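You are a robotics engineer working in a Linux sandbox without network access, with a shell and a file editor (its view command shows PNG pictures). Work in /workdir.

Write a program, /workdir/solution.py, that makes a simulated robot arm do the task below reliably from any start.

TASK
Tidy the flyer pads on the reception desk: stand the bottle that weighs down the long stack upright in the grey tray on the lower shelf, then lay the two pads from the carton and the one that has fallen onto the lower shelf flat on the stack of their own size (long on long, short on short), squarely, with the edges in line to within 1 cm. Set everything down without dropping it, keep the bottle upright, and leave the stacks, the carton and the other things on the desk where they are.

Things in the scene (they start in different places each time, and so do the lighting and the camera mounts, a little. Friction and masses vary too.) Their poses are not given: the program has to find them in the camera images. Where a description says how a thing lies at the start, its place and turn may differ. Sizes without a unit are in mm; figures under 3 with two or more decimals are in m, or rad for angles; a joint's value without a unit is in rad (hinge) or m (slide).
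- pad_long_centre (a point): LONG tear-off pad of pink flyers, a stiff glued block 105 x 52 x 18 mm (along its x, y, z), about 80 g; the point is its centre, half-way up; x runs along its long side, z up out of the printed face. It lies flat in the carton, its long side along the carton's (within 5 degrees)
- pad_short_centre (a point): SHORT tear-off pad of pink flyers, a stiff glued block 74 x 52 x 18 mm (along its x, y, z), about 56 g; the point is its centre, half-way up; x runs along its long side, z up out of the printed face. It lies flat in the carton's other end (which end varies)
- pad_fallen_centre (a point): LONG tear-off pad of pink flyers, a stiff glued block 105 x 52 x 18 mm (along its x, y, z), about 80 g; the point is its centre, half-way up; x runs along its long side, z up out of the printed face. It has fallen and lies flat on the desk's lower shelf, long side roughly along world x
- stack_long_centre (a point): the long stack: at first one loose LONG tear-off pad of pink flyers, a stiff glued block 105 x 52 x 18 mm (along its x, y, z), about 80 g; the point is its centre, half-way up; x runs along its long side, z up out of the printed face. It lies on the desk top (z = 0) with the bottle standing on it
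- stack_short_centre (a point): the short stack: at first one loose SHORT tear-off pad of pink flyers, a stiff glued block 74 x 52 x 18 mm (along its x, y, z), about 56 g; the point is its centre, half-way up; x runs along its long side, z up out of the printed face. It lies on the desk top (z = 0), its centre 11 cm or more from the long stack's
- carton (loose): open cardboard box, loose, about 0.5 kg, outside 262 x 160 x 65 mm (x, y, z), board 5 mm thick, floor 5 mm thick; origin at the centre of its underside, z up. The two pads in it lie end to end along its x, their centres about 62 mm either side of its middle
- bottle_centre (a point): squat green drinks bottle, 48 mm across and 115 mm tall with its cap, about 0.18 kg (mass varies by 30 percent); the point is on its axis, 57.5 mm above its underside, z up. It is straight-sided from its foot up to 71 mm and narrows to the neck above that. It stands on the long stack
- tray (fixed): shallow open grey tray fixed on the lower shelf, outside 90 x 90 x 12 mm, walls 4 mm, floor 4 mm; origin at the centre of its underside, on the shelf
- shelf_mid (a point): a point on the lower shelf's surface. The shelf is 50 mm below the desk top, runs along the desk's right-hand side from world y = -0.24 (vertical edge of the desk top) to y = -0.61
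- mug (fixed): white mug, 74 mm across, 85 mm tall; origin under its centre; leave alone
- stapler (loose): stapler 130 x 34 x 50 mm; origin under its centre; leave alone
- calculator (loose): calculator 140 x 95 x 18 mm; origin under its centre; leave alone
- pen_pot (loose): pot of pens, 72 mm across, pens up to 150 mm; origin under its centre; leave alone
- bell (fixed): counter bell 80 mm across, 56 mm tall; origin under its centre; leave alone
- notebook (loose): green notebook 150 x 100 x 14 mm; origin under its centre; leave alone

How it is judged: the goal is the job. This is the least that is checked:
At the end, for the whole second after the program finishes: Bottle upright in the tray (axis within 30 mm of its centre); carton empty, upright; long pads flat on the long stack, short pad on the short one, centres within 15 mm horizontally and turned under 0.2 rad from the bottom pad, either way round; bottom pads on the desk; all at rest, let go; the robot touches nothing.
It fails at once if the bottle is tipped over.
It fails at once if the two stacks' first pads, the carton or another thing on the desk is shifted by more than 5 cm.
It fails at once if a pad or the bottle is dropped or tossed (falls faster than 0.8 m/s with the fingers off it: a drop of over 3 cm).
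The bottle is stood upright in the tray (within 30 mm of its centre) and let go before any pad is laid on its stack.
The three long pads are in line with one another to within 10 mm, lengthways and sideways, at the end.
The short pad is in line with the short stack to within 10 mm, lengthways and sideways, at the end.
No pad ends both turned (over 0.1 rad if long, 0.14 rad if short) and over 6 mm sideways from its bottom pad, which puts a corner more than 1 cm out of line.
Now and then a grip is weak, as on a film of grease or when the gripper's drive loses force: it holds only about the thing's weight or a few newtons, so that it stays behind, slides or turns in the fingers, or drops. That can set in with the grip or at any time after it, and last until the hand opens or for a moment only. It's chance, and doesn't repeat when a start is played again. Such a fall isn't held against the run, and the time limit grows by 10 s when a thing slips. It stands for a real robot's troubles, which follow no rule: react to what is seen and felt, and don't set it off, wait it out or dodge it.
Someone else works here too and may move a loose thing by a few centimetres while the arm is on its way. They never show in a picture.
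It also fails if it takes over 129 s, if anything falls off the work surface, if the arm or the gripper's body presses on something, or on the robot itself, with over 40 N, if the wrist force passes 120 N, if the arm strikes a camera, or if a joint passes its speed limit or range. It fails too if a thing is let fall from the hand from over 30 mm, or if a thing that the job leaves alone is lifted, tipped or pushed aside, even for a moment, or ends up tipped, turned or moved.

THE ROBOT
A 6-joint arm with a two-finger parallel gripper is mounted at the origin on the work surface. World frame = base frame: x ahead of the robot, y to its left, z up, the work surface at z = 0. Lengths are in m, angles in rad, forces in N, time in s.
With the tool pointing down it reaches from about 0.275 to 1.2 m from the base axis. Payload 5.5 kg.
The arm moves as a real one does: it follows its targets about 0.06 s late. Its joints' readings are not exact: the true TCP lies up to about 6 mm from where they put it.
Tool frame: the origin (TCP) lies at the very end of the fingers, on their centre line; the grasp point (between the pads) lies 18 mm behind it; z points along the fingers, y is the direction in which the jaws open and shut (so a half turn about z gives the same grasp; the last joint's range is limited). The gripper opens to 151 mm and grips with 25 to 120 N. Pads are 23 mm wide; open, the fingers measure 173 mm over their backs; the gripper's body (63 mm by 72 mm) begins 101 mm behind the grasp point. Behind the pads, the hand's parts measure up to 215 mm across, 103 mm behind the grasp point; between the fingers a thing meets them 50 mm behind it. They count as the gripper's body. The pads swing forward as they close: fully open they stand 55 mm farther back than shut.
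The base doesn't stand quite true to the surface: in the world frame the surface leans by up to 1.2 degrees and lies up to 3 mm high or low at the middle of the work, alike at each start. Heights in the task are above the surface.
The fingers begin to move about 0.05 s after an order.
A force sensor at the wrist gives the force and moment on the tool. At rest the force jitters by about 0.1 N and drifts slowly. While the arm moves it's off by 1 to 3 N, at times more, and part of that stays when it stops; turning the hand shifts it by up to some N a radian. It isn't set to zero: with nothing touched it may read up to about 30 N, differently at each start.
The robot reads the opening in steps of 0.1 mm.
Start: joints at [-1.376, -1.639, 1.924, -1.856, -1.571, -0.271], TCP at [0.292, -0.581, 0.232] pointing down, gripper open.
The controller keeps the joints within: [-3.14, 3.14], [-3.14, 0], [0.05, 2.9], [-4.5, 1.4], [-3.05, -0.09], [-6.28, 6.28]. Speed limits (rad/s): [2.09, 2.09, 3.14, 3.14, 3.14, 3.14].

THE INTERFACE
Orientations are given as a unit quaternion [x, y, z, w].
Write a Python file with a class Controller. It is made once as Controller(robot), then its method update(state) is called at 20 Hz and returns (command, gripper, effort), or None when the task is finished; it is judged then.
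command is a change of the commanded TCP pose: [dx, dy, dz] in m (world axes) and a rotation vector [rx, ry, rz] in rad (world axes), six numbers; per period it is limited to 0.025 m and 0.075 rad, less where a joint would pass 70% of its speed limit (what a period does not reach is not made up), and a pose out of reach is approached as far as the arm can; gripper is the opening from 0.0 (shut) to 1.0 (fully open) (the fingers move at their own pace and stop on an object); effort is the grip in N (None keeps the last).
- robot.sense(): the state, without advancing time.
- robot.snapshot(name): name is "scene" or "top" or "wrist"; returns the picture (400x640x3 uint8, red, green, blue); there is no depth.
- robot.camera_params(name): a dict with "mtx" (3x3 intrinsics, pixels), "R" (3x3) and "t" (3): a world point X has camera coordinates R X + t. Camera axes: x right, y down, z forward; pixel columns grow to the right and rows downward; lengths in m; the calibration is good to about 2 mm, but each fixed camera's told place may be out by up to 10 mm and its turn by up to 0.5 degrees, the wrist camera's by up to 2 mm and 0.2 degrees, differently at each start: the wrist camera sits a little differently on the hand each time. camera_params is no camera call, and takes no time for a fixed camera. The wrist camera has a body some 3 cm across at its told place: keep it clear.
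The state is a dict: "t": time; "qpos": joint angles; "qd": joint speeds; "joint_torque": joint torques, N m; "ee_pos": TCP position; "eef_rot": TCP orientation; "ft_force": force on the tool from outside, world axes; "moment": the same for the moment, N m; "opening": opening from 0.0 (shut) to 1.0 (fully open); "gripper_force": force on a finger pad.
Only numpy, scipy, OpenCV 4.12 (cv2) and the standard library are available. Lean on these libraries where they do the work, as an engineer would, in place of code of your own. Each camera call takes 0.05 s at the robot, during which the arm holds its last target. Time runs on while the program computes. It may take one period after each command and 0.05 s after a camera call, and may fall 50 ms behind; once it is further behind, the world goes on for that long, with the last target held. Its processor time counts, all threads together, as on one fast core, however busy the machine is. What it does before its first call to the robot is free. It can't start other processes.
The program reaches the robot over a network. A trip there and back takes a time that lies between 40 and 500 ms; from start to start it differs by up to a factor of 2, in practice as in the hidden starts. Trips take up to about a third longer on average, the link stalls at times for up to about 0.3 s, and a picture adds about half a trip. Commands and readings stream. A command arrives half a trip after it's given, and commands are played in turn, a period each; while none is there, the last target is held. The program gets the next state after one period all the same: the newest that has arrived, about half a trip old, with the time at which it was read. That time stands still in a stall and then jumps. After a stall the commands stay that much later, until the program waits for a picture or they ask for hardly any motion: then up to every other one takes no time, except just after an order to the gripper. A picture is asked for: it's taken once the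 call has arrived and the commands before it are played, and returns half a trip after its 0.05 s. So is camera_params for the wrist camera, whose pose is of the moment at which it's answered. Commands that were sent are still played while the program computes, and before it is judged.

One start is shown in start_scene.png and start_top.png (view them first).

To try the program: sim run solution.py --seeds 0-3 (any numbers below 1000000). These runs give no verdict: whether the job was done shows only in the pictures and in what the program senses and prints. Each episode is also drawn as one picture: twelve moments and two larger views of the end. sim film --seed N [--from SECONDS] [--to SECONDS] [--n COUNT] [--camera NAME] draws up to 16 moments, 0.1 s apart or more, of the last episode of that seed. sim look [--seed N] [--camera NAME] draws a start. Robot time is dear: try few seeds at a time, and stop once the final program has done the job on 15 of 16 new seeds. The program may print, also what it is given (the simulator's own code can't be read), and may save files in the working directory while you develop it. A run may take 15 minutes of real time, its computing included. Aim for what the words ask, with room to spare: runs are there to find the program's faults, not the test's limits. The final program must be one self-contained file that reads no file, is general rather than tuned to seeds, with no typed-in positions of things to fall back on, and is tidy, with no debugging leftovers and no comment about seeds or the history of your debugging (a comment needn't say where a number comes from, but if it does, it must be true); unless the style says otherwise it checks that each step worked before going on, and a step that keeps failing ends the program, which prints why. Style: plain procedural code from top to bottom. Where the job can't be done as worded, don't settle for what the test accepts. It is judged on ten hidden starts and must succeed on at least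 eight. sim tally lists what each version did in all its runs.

View /workdir/start_scene.png

View /workdir/start_top.png

```bash
cd /workdir; ls -la; sim --help; nproc; python3 -V
```

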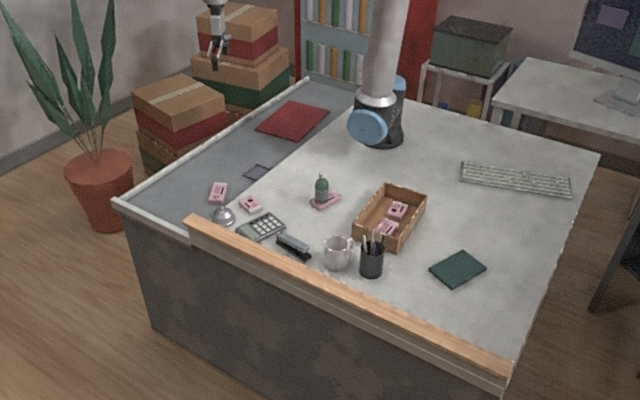

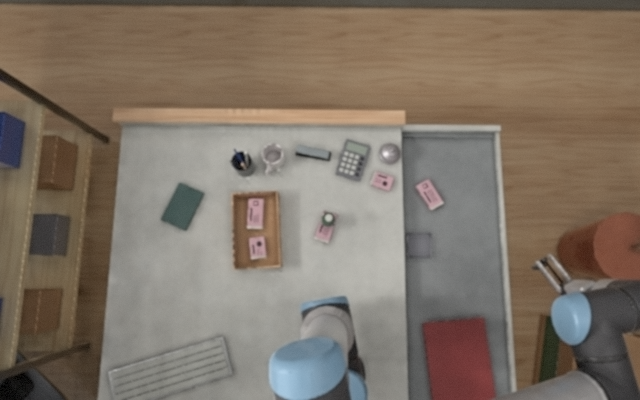

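```text
total 676
drwxr-xr-x  3 agent agent   4096 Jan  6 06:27 .
drwxr-xr-x 23 root  root    4096 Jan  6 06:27 ..
drwxr-xr-x  2 agent agent   4096 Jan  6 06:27 pics
-rw-r--r--  1 agent agent 379879 Jan  1  1970 start_scene.png
-rw-r--r--  1 agent agent 297753 Jan  1  1970 start_top.png
usage: sim [-h] {run,look,film,tally} ...

positional arguments:
  {run,look,film,tally}

options:
  -h, --help            show this help message and exit
4
Python 3.13.15
```

```bash
cd /workdir; for c in run look film tally; do sim $c --help; done; ls pics; python3 -c "import cv2,scipy,numpy;print(cv2.__version__,scipy.__version__,numpy.__version__)"; python3 -c "import matplotlib"
```

```text
usage: sim run [-h] [--seeds SEEDS] [--film] program

positional arguments:
  program

options:
  -h, --help     show this help message and exit
  --seeds SEEDS
  --film
usage: sim look [-h] [--seed SEED] [--camera CAMERA]

options:
  -h, --help       show this help message and exit
  --seed SEED
  --camera CAMERA
usage: sim film [-h] [--seed SEED] [--from START] [--to STOP] [--n N]
                [--camera CAMERA]

options:
  -h, --help       show this help message and exit
  --seed SEED
  --from START
  --to STOP
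  --n N
  --camera CAMERA
usage: sim tally [-h] [program]

positional arguments:
  program

options:
  -h, --help  show this help message and exit
4.12.0 1.16.1 2.3.5
Traceback (most recent call last):
  File "<string>", line 1, in <module>
    import matplotlib
ModuleNotFoundError: No module named 'matplotlib'
```

```bash
cd /workdir; for s in 0 1 2 3 4 5; do sim look --seed $s --camera top; done; sim look --seed 0 --camera wrist; sim look --seed 1 --camera scene; ls pics
```

```text
picture: /workdir/pics/look_1.png
picture: /workdir/pics/look_2.png
picture: /workdir/pics/look_3.png
picture: /workdir/pics/look_4.png
picture: /workdir/pics/look_5.png
picture: /workdir/pics/look_6.png
picture: /workdir/pics/look_7.png
picture: /workdir/pics/look_8.png
look_1.png
look_2.png
look_3.png
look_4.png
look_5.png
look_6.png
look_7.png
look_8.png
```

```bash
cd /workdir; mkdir -p dev; python3 -c "
import cv2,numpy as np
im=[cv2.imread(f'pics/look_{i}.png') for i in range(1,9)]
print([i.shape for i in im])
cv2.imwrite('dev/m.png',np.vstack([np.hstack(im[i:i+2]) for i in range(0,8,2)]))"
```

View /workdir/dev/m.png

```text
[(400, 640, 3), (400, 640, 3), (400, 640, 3), (400, 640, 3), (400, 640, 3), (400, 640, 3), (400, 640, 3), (400, 640, 3)]
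```

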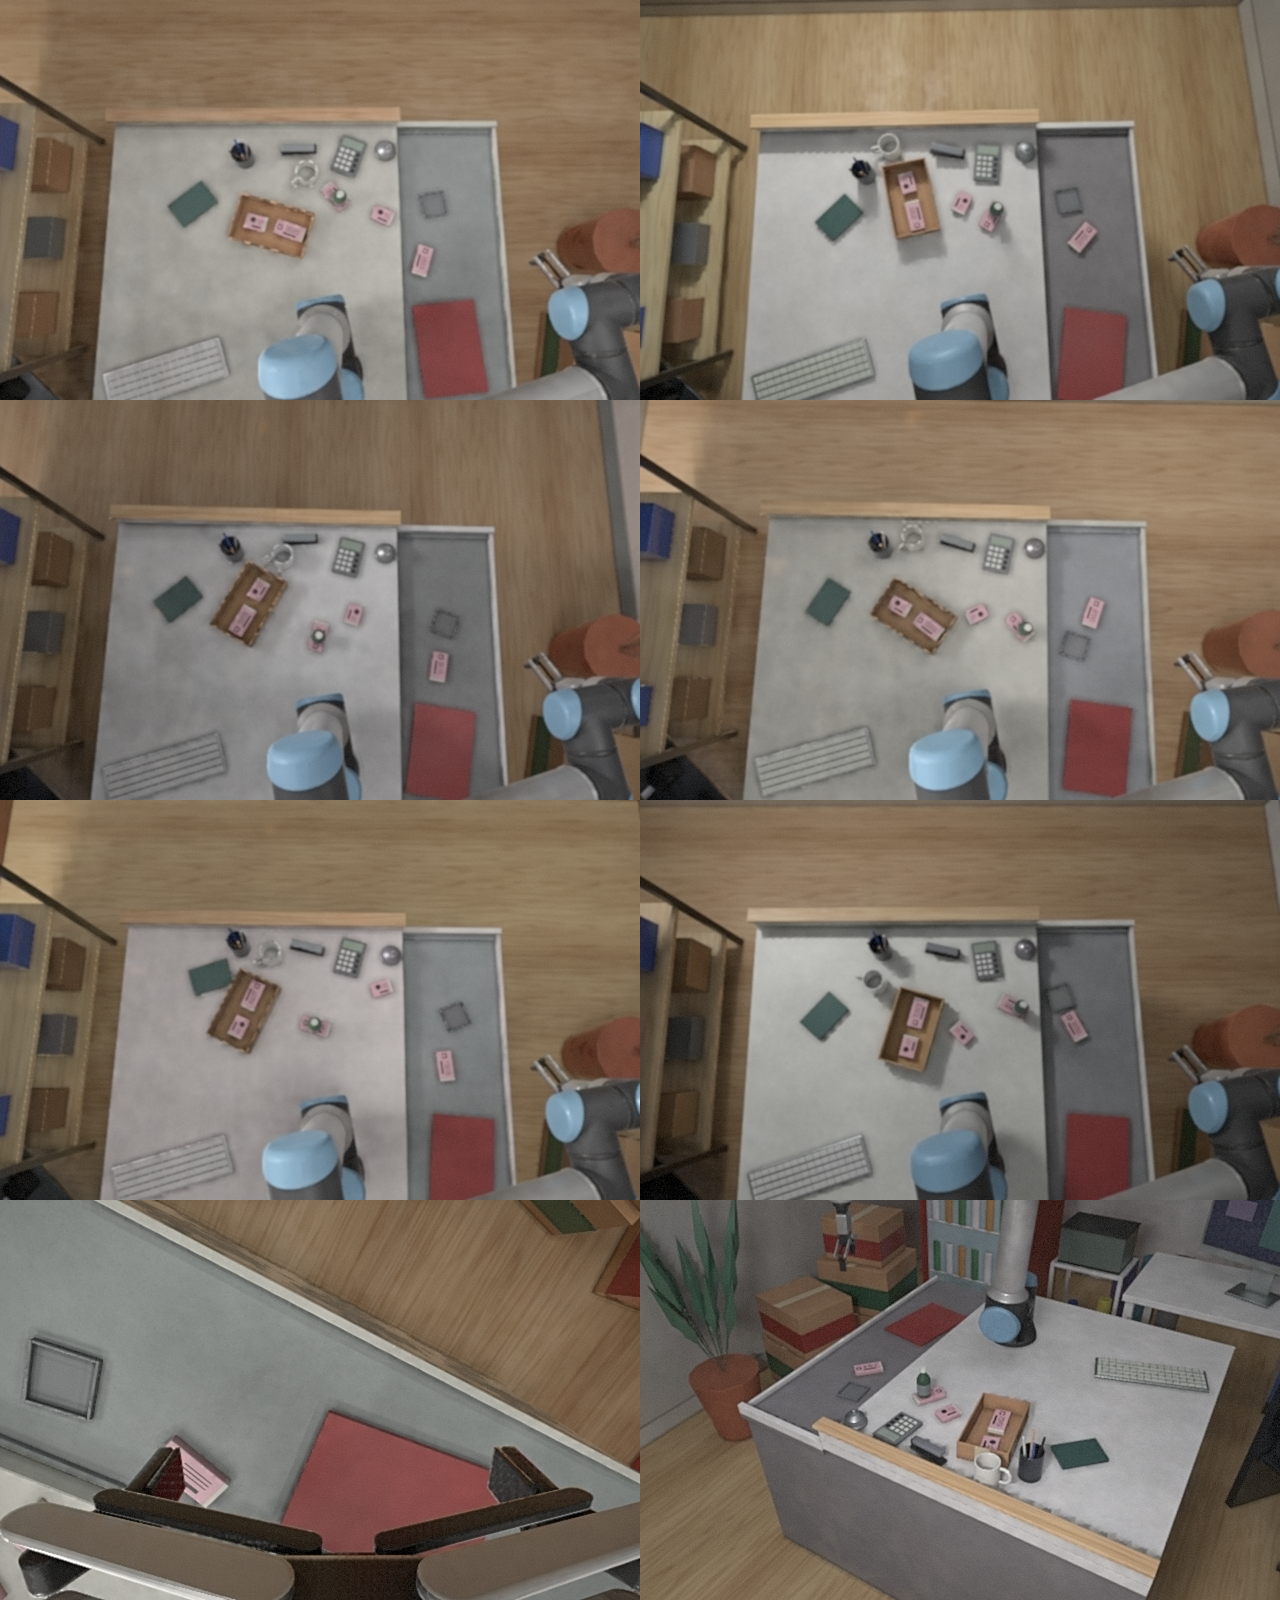

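```bash
cd /workdir; cat > dev/explore.py <<'E'
import numpy as np, cv2, pickle, time
from scipy.spatial.transform import Rotation as Rot
np.set_printoptions(precision=4,suppress=True,linewidth=160)
class Controller:
    def __init__(s,robot):
        s.r=robot; s.g=s.run(); s.log=[]; s.grip=1.0; s.tag=str(int(time.time()*1000)%1000000)
    def update(s,st):
        s.st=st
        return next(s.g,None)
    def snap(s,n):
        t0=s.r.sense()['t']
        im=s.r.snapshot(n); t1=s.r.sense()['t']; p=s.r.camera_params(n); st=s.r.sense()
        print(n,t0,t1,st['t'])
        s.log.append((n,im,p,st))
        if n=='wrist':
            Rt=Rot.from_quat(st['eef_rot']).as_matrix(); R=np.array(p['R']); C=-R.T@np.array(p['t'])
            print(' cam in tool',Rt.T@(C-st['ee_pos']),(Rt.T@R.T).ravel(), 'pos',st['ee_pos'],s.p, 'open',st['opening'],st['ft_force'])
        return im,p
    def move(s,p,yaw):
        R=Rot.from_euler('z',yaw)*Rot.from_euler('x',np.pi)
        d=np.array(p)-s.p; rv=(R*s.R.inv()).as_rotvec()
        n=int(max(np.linalg.norm(d)/0.010,np.linalg.norm(rv)/0.035,6))
        u=np.linspace(0,1,n+1); u=3*u**2-2*u**3
        for k in np.diff(u):
            yield (np.r_[d*k,rv*k],s.grip,40)
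        s.p=np.array(p,float); s.R=R
        for k in range(12):
            yield (np.zeros(6),s.grip,40)
            if len(s.log)<5: print('  ',s.st['t'],s.st['ee_pos']-s.p,s.st['ft_force'],s.st['opening'])
    def run(s):
        print(s.st)
        s.p=np.array(s.st['ee_pos']); s.R=Rot.from_quat(s.st['eef_rot'])
        print(s.R.as_matrix())
        for n in('top','scene','wrist'):
            im,p=s.snap(n); print(p, -np.array(p['R']).T@np.array(p['t']))
        yaw=s.R.as_euler('xyz')[2]; print(yaw)
        s.grip=0.55
        for p,y in(([0.5,-0.36,0.15],yaw),([0.55,-0.36,0.15],0),([0.55,-0.1,0.2],0),([0.55,0.15,0.2],0)):
            yield from s.move(p,y)
            s.snap('wrist'); print(s.st['qpos'])
        s.snap('top');s.snap('scene')
        pickle.dump(s.log,open(f'/workdir/dev/ex_{s.tag}.pkl','wb')); print(s.tag)
E
sim run dev/explore.py --seeds 0
```

```text
seed 0: ran (16.07 s)
  peaks (forces smoothed over 0.04 s; joint_speed as a share of its limit): {'wrist_N': 4.92, 'joint_speed': 0.32}
  printed:
    {'t': 0.0, 'qpos': array([-1.376 , -1.6387,  1.9242, -1.8563, -1.5708, -0.271 ]), 'qd': array([ 0.0011, -0.0004, -0.0012, -0.0015, -0.0007, -0.0001]), 'joint_torque': array([ -0.1694, -39.5127, -47.396 ,  -4.6101,  -0.0039,   0.0144]), 'ee_pos': array([ 0.2919, -0.5808,  0.232 ]), 'eef_rot': array([ 0.8512, -0.5248, -0.    ,  0.    ]), 'ft_force': array([  6.8893,  13.4   , -22.4551]), 'moment': array([ 0.4209, -0.0229,  0.1163]), 'gripper_force': 0.0, 'opening': 0.9998209549071619}
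    [[ 0.4491 -0.8935 -0.    ]
     [-0.8935 -0.4491 -0.    ]
     [-0.      0.     -1.    ]]
    top 0.0 0.375 0.375
    {'mtx': array([[406.8056,   0.    , 316.1051],
           [  0.    , 406.8056, 201.2888],
           [  0.    ,   0.    ,   1.    ]]), 'R': array([[-0.0102, -0.9999, -0.0069],
           [-0.9869,  0.0111, -0.1611],
           [ 0.1611,  0.0052, -0.9869]]), 't': array([0.0643, 0.581 , 1.3662])} [0.3539 0.0507 1.4423]
    scene 0.375 0.9667 0.9667
    {'mtx': array([[536.0003,   0.    , 320.0136],
           [  0.    , 536.0003, 206.9772],
           [  0.    ,   0.    ,   1.    ]]), 'R': array([[-0.5223,  0.8525,  0.0195],
           [ 0.526 ,  0.34  , -0.7795],
           [-0.6712, -0.3969, -0.626 ]]), 't': array([ 0.2236, -0.2853,  2.2255])} [1.7606 0.7897 1.1665]
    wrist 0.9667 1.475 1.8167
     cam in tool [ 0.0953 -0.0102 -0.223 ] [-0.0001 -0.9369 -0.3497  1.     -0.0001  0.0002 -0.0003 -0.3497  0.9369] pos [ 0.2919 -0.5808  0.232 ] [ 0.2919 -0.5808  0.232 ] open 0.9998209549071619 [  6.9912  13.3338 -22.5203]
    {'mtx': array([[387.4516,   0.    , 316.7866],
           [  0.    , 387.4516, 202.6721],
           [  0.    ,   0.    ,   1.    ]]), 'R': array([[-0.8935, -0.4491,  0.0003],
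           [-0.4206,  0.8371,  0.3497],
           [-0.1572,  0.3123, -0.9369]]), 't': array([0.0102, 0.5391, 0.6869])} [ 0.3439 -0.6613  0.455 ]
    -1.1049968489066995
       3.4167 [-0.03   -0.0318  0.0118] [  6.2933  13.77   -22.0992] 0.5500198938992042
       3.4667 [-0.0231 -0.0244  0.0091] [  7.3409  14.2727 -22.8191] 0.5500198938992042
       3.5167 [-0.0169 -0.0178  0.0066] [  8.1184  14.7608 -23.5345] 0.5500198938992042
       3.575 [-0.0107 -0.0112  0.0042] [  7.9349  14.0387 -23.0312] 0.5500198938992042
       3.6 [-0.0085 -0.0088  0.0033] [  6.6285  14.1353 -23.7509] 0.5500198938992042
       3.6417 [-0.0053 -0.0054  0.002 ] [  6.8987  13.9431 -23.8758] 0.5500198938992042
       3.725 [-0.0011 -0.001   0.0003] [  7.2973  14.5999 -22.9509] 0.5500198938992042
       3.775 [-0.0001  0.0001 -0.    ] [  7.5554  14.1349 -22.7389] 0.5500198938992042
       3.8167 [ 0.0001  0.0002 -0.0001] [  7.2426  13.8274 -22.5733] 0.5500198938992042
       3.875 [ 0.0001  0.0001 -0.0001] [  6.9529  13.2858 -22.5694] 0.5500198938992042
       3.925 [ 0.      0.0001 -0.    ] [  6.6714  13.4349 -22.6485] 0.5500198938992042
       3.975 [ 0.  0. -0.] [  6.922   13.3158 -22.3991] 0.5500198938992042
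    wrist 3.975 4.55 4.8667
     cam in tool [ 0.0953 -0.0102 -0.223 ] [-0.0001 -0.9369 -0.3497  1.     -0.0001  0.0002 -0.0003 -0.3497  0.9369] pos [ 0.5  -0.36  0.15] [ 0.5  -0.36  0.15] open 0.5500198938992042 [  6.6597  13.4614 -22.371 ]
    [-0.9103 -1.6457  2.0844 -2.0095 -1.5708  0.1947]
       6.4667 [-0.0069 -0.     -0.    ] [  5.1401  12.8102 -22.4024] 0.5500198938992042
       6.5167 [-0.0053 -0.     -0.    ] [  4.8899  12.4118 -22.969 ] 0.5500198938992042
       6.5667 [-0.0038 -0.     -0.    ] [  5.0897  12.2951 -22.8648] 0.5500198938992042
       6.6167 [-0.0026 -0.     -0.    ] [  5.7193  13.5023 -22.4676] 0.5500198938992042
       6.65 [-0.0019 -0.     -0.    ] [  6.2243  12.9089 -22.7401] 0.5500198938992042
       6.7083 [-0.0009 -0.     -0.    ] [  6.3144  13.2248 -22.2169] 0.5500198938992042
       6.7583 [-0.0003 -0.     -0.    ] [  5.7286  13.0103 -22.2149] 0.5500198938992042
       6.8083 [-0. -0. -0.] [  5.8398  12.7205 -22.6273] 0.5500198938992042
       6.8667 [ 0. -0. -0.] [  5.4185  13.1363 -22.6269] 0.5500198938992042
       6.9167 [ 0.  0. -0.] [  5.2875  13.0271 -22.6377] 0.5500198938992042
       6.9667 [ 0.  0. -0.] [  5.1866  13.0319 -22.6329] 0.5500198938992042
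       7.0083 [ 0. -0. -0.] [  5.4922  12.9842 -22.3517] 0.5500198938992042
    wrist 7.0083 7.6083 7.9417
     cam in tool [ 0.0953 -0.0102 -0.223 ] [-0.0001 -0.9369 -0.3497  1.     -0.0001  0.0002 -0.0003 -0.3497  0.9369] pos [ 0.55 -0.36  0.15] [ 0.55 -0.36  0.15] open 0.5500198938992042 [  5.4851  13.3374 -22.4912]
    [-0.8475 -1.5744  2.0164 -2.0128 -1.5708 -0.8475]
    wrist 9.8333 10.4 10.75
     cam in tool [ 0.0953 -0.0102 -0.223 ] [-0.0001 -0.9369 -0.3497  1.     -0.0001  0.0002 -0.0003 -0.3497  0.9369] pos [ 0.55 -0.1   0.2 ] [ 0.55 -0.1   0.2 ] open 0.5500198938992042 [  5.3306  12.9257 -22.4238]
    [-0.4963 -1.7855  2.1065 -1.8918 -1.5708 -0.4964]
    wrist 12.5917 13.1667 13.4917
     cam in tool [ 0.0953 -0.0102 -0.223 ] [-0.0001 -0.9369 -0.3497  1.     -0.0002  0.0002 -0.0003 -0.3497  0.9369] pos [0.55 0.15 0.2 ] [0.55 0.15 0.2 ] open 0.5500198938992042 [  5.6389  13.1424 -22.5338]
    [-0.0438 -1.7646  2.0904 -1.8966 -1.5708 -0.0439]
    top 13.4917 14.0417 14.0417
    scene 14.0417 14.6083 14.6083
    922535
seed 0 drawn, picture: /workdir/pics/film_1_0.png
1 run
```

```bash
cd /workdir; python3 -c "
import cv2,numpy as np,pickle,glob
L=pickle.load(open(glob.glob('dev/ex_*.pkl')[0],'rb'))
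im=[l[1][:,:,::-1] for l in L]
im=im[3:]
cv2.imwrite('dev/m.png',np.vstack([np.hstack(im[i:i+2]) for i in range(0,6,2)]))"
```

View /workdir/dev/m.png

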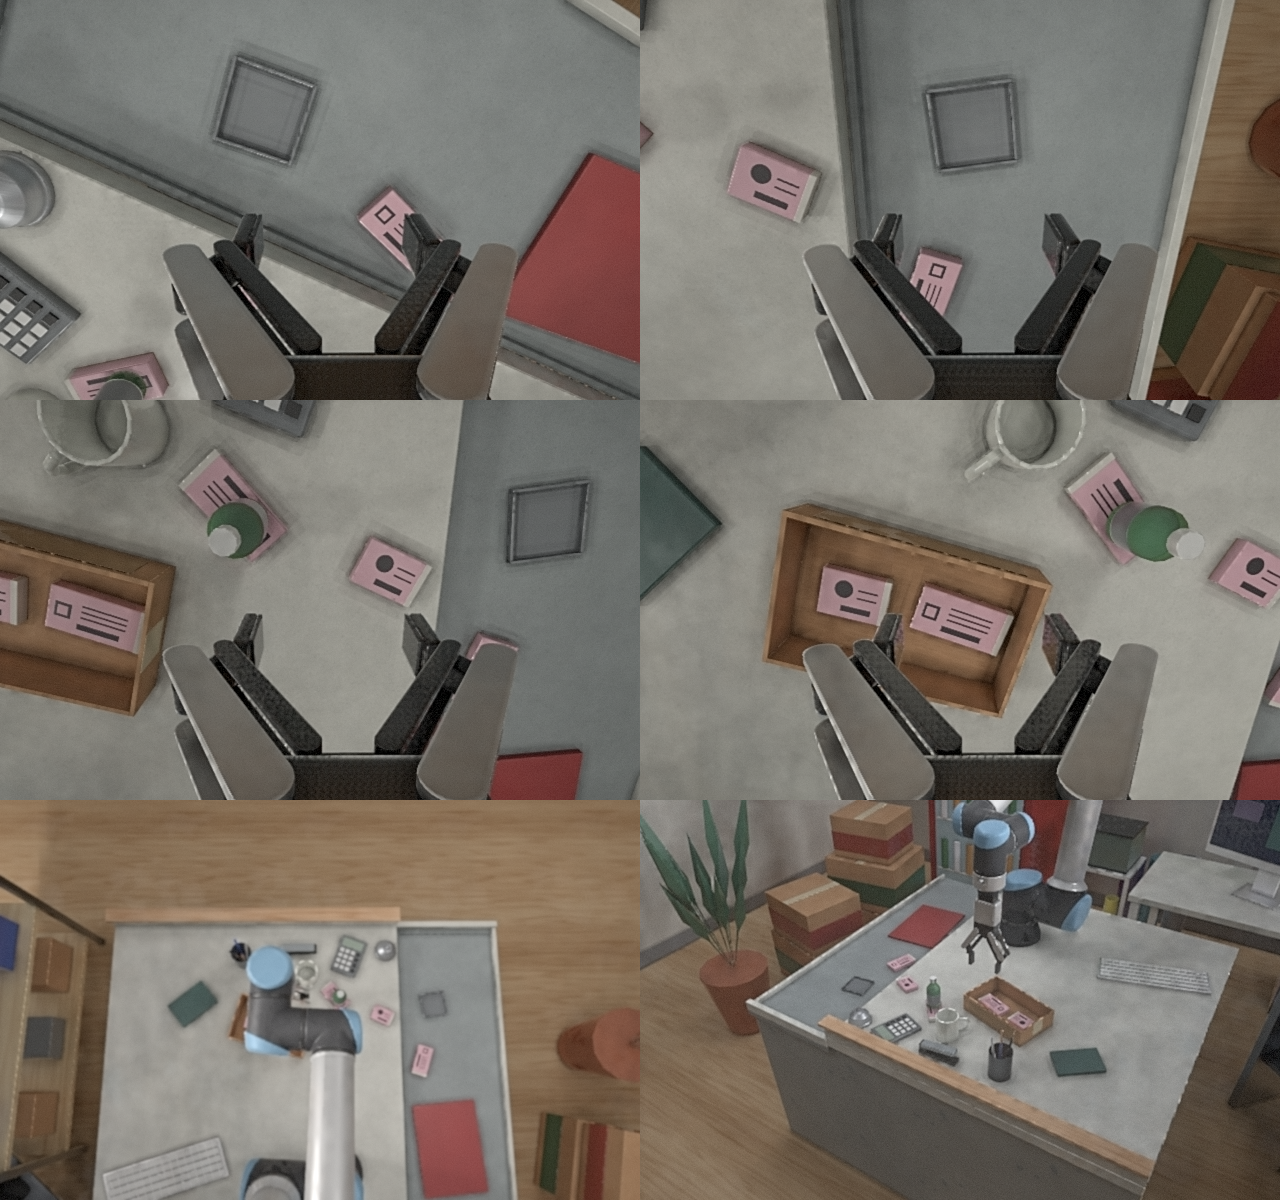

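```bash
cd /workdir; mkdir -p dev/top; for i in 1 2 3 4 5 6; do cp pics/look_$i.png dev/top/$((i-1)).png; done; for s in $(seq 6 29); do f=$(sim look --seed $s --camera top | awk '{print $2}'); mv $f dev/top/$s.png; done
python3 -c "
import cv2,numpy as np,pickle,glob
im=[cv2.resize(cv2.imread(f'dev/top/{i}.png')[110:310,170:510],None,fx=1.3,fy=1.3,interpolation=cv2.INTER_CUBIC) for i in range(6,30)]
cv2.imwrite('dev/m.png',np.vstack([np.hstack(im[i:i+4]) for i in range(0,24,4)]))
L=pickle.load(open(glob.glob('dev/ex_*.pkl')[0],'rb'))
im=[l[1][:,:,::-1] for l in L]
z=lambda a:cv2.resize(a,None,fx=4,fy=4,interpolation=cv2.INTER_CUBIC)
cv2.imwrite('dev/m2.png',np.vstack([np.hstack([z(im[6][140:270,160:400]),z(im[4][115:245,70:200])]),np.hstack([z(im[6][45:175,400:640]),z(im[5][45:175,170:300])])]))
"
```

View /workdir/dev/m.png

View /workdir/dev/m2.png

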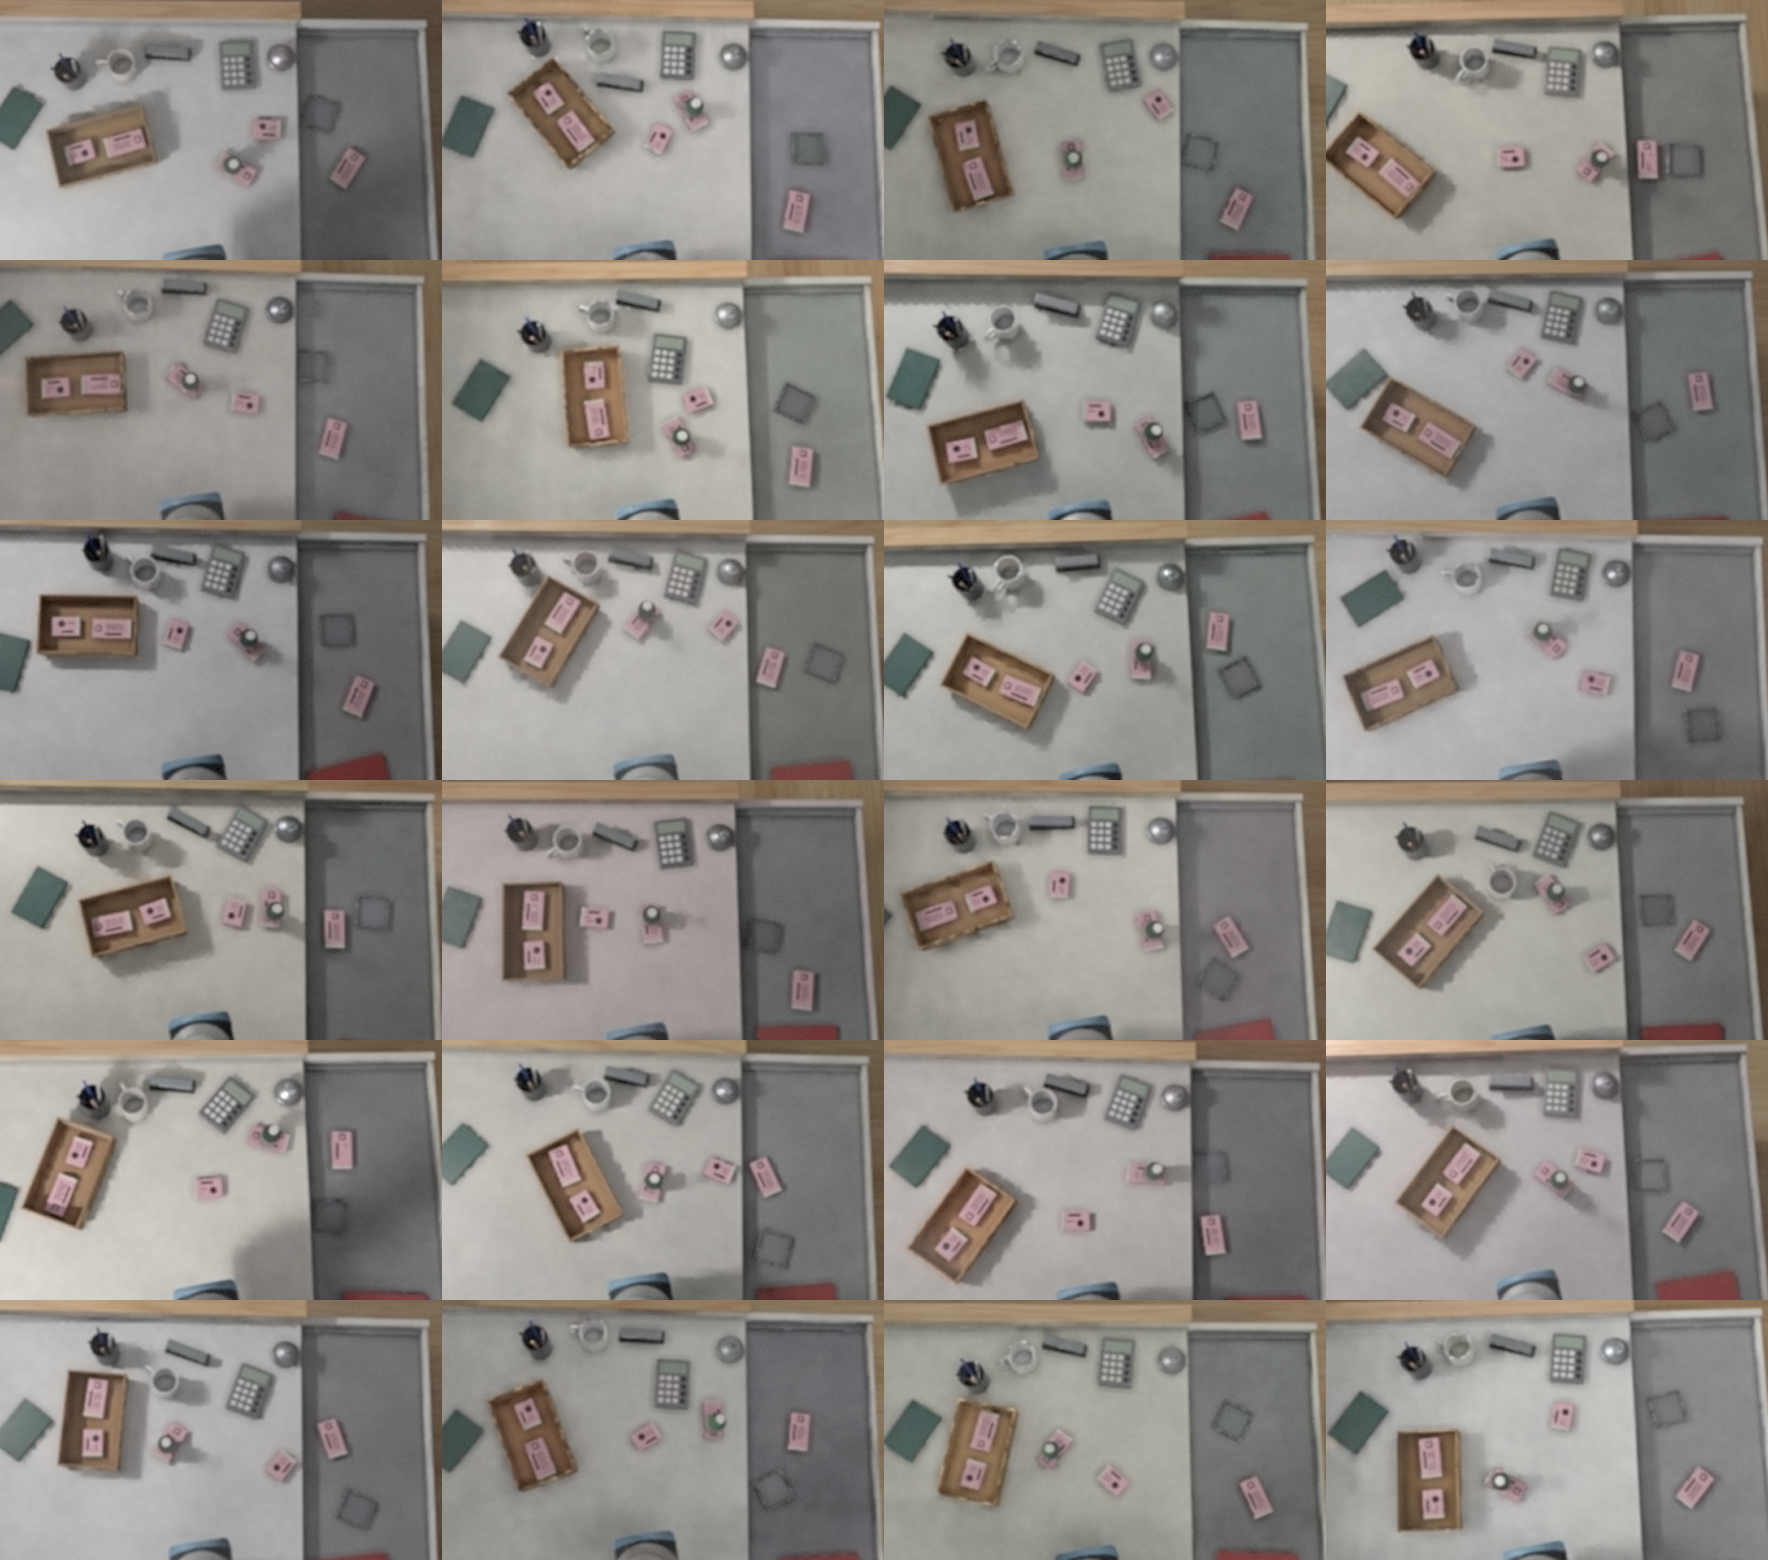

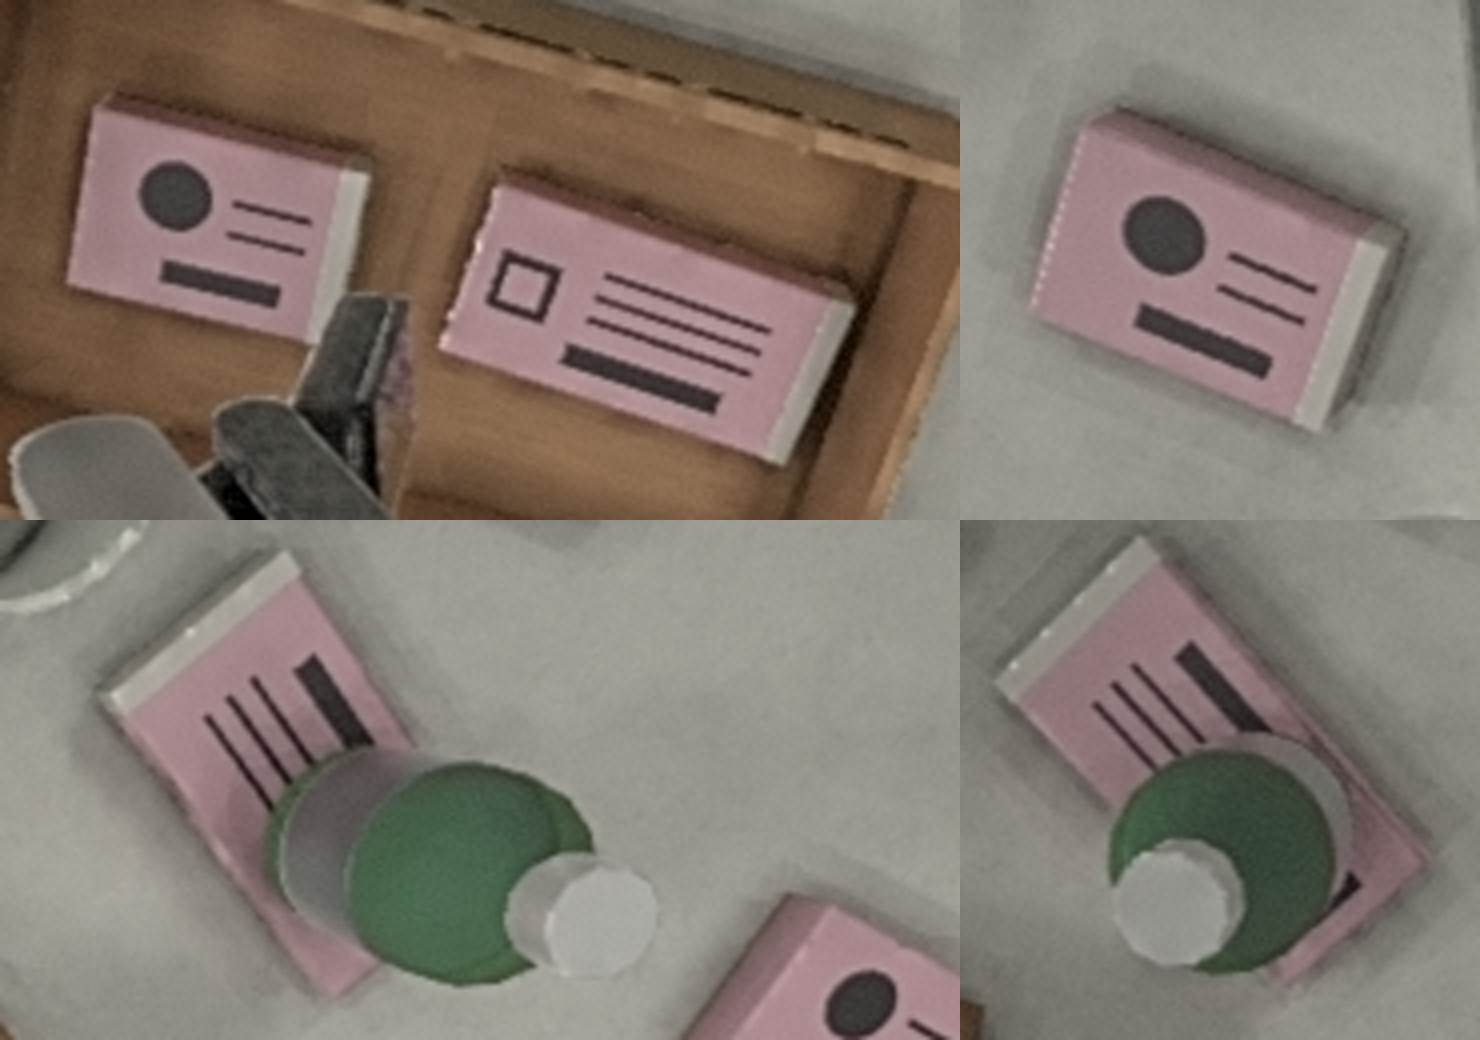

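```bash
cd /workdir; cat > dev/a1.py <<'E'
import cv2,numpy as np,pickle,glob
np.set_printoptions(precision=4,suppress=True,linewidth=160)
L=pickle.load(open(glob.glob('dev/ex_*.pkl')[0],'rb'))
def bp(i,u,v,z):
    p=L[i][2];R=p['R'];C=-R.T@p['t'];d=R.T@np.linalg.solve(p['mtx'],[u,v,1]);return C+d*(z-C[2])/d[2]
def quad(i,pts,o,z):
    P=np.array([bp(i,o[0]+(u+.5)/4-.5,o[1]+(v+.5)/4-.5,z) for u,v in pts]);print(P.mean(0),np.linalg.norm(P-np.roll(P,1,0),axis=1),np.arctan2(*(P[1]-P[0]+P[2]-P[3])[1::-1]))
quad(6,[(497,183),(853,304),(783,466),(440,346)],(160,140),.023)
quad(6,[(95,108),(370,176),(333,348),(67,282)],(160,140),.023)
quad(4,[(1080-960,127),(1392-960,248),(1320-960,432),(1028-960,308)],(70,115),.018)
print(bp(6,400+600/4,45+(922-520)/4,.133),bp(5,170+(1172-960)/4,45+(908-520)/4,.133))
print(bp(4,331,122,-.038),bp(3,266,109,-.038),bp(5,548,121,-.038),bp(0,432,204,-.038))
print(bp(0,423,260,-.032),bp(0,382,215,.018),bp(0,340,197,.133))
E
python3 dev/a1.py
```

```text
[0.4735 0.1555 0.023 ] [0.0513 0.1045 0.0539 0.1051] -1.92929168917883
[0.5023 0.2729 0.023 ] [0.0517 0.0746 0.0526 0.0752] -1.8343409024708923
[ 0.5309 -0.1715  0.018 ] [0.0492 0.0746 0.0534 0.0736] -2.0015365600722004
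[ 0.5832 -0.0164  0.133 ] [ 0.5859 -0.0191  0.133 ]
[ 0.5823 -0.3648 -0.038 ] [ 0.5767 -0.3726 -0.038 ] [ 0.5758 -0.3621 -0.038 ] [ 0.5807 -0.3674 -0.038 ]
[ 0.3773 -0.3222 -0.032 ] [ 0.5349 -0.1735  0.018 ] [ 0.581  -0.0206  0.133 ]
```

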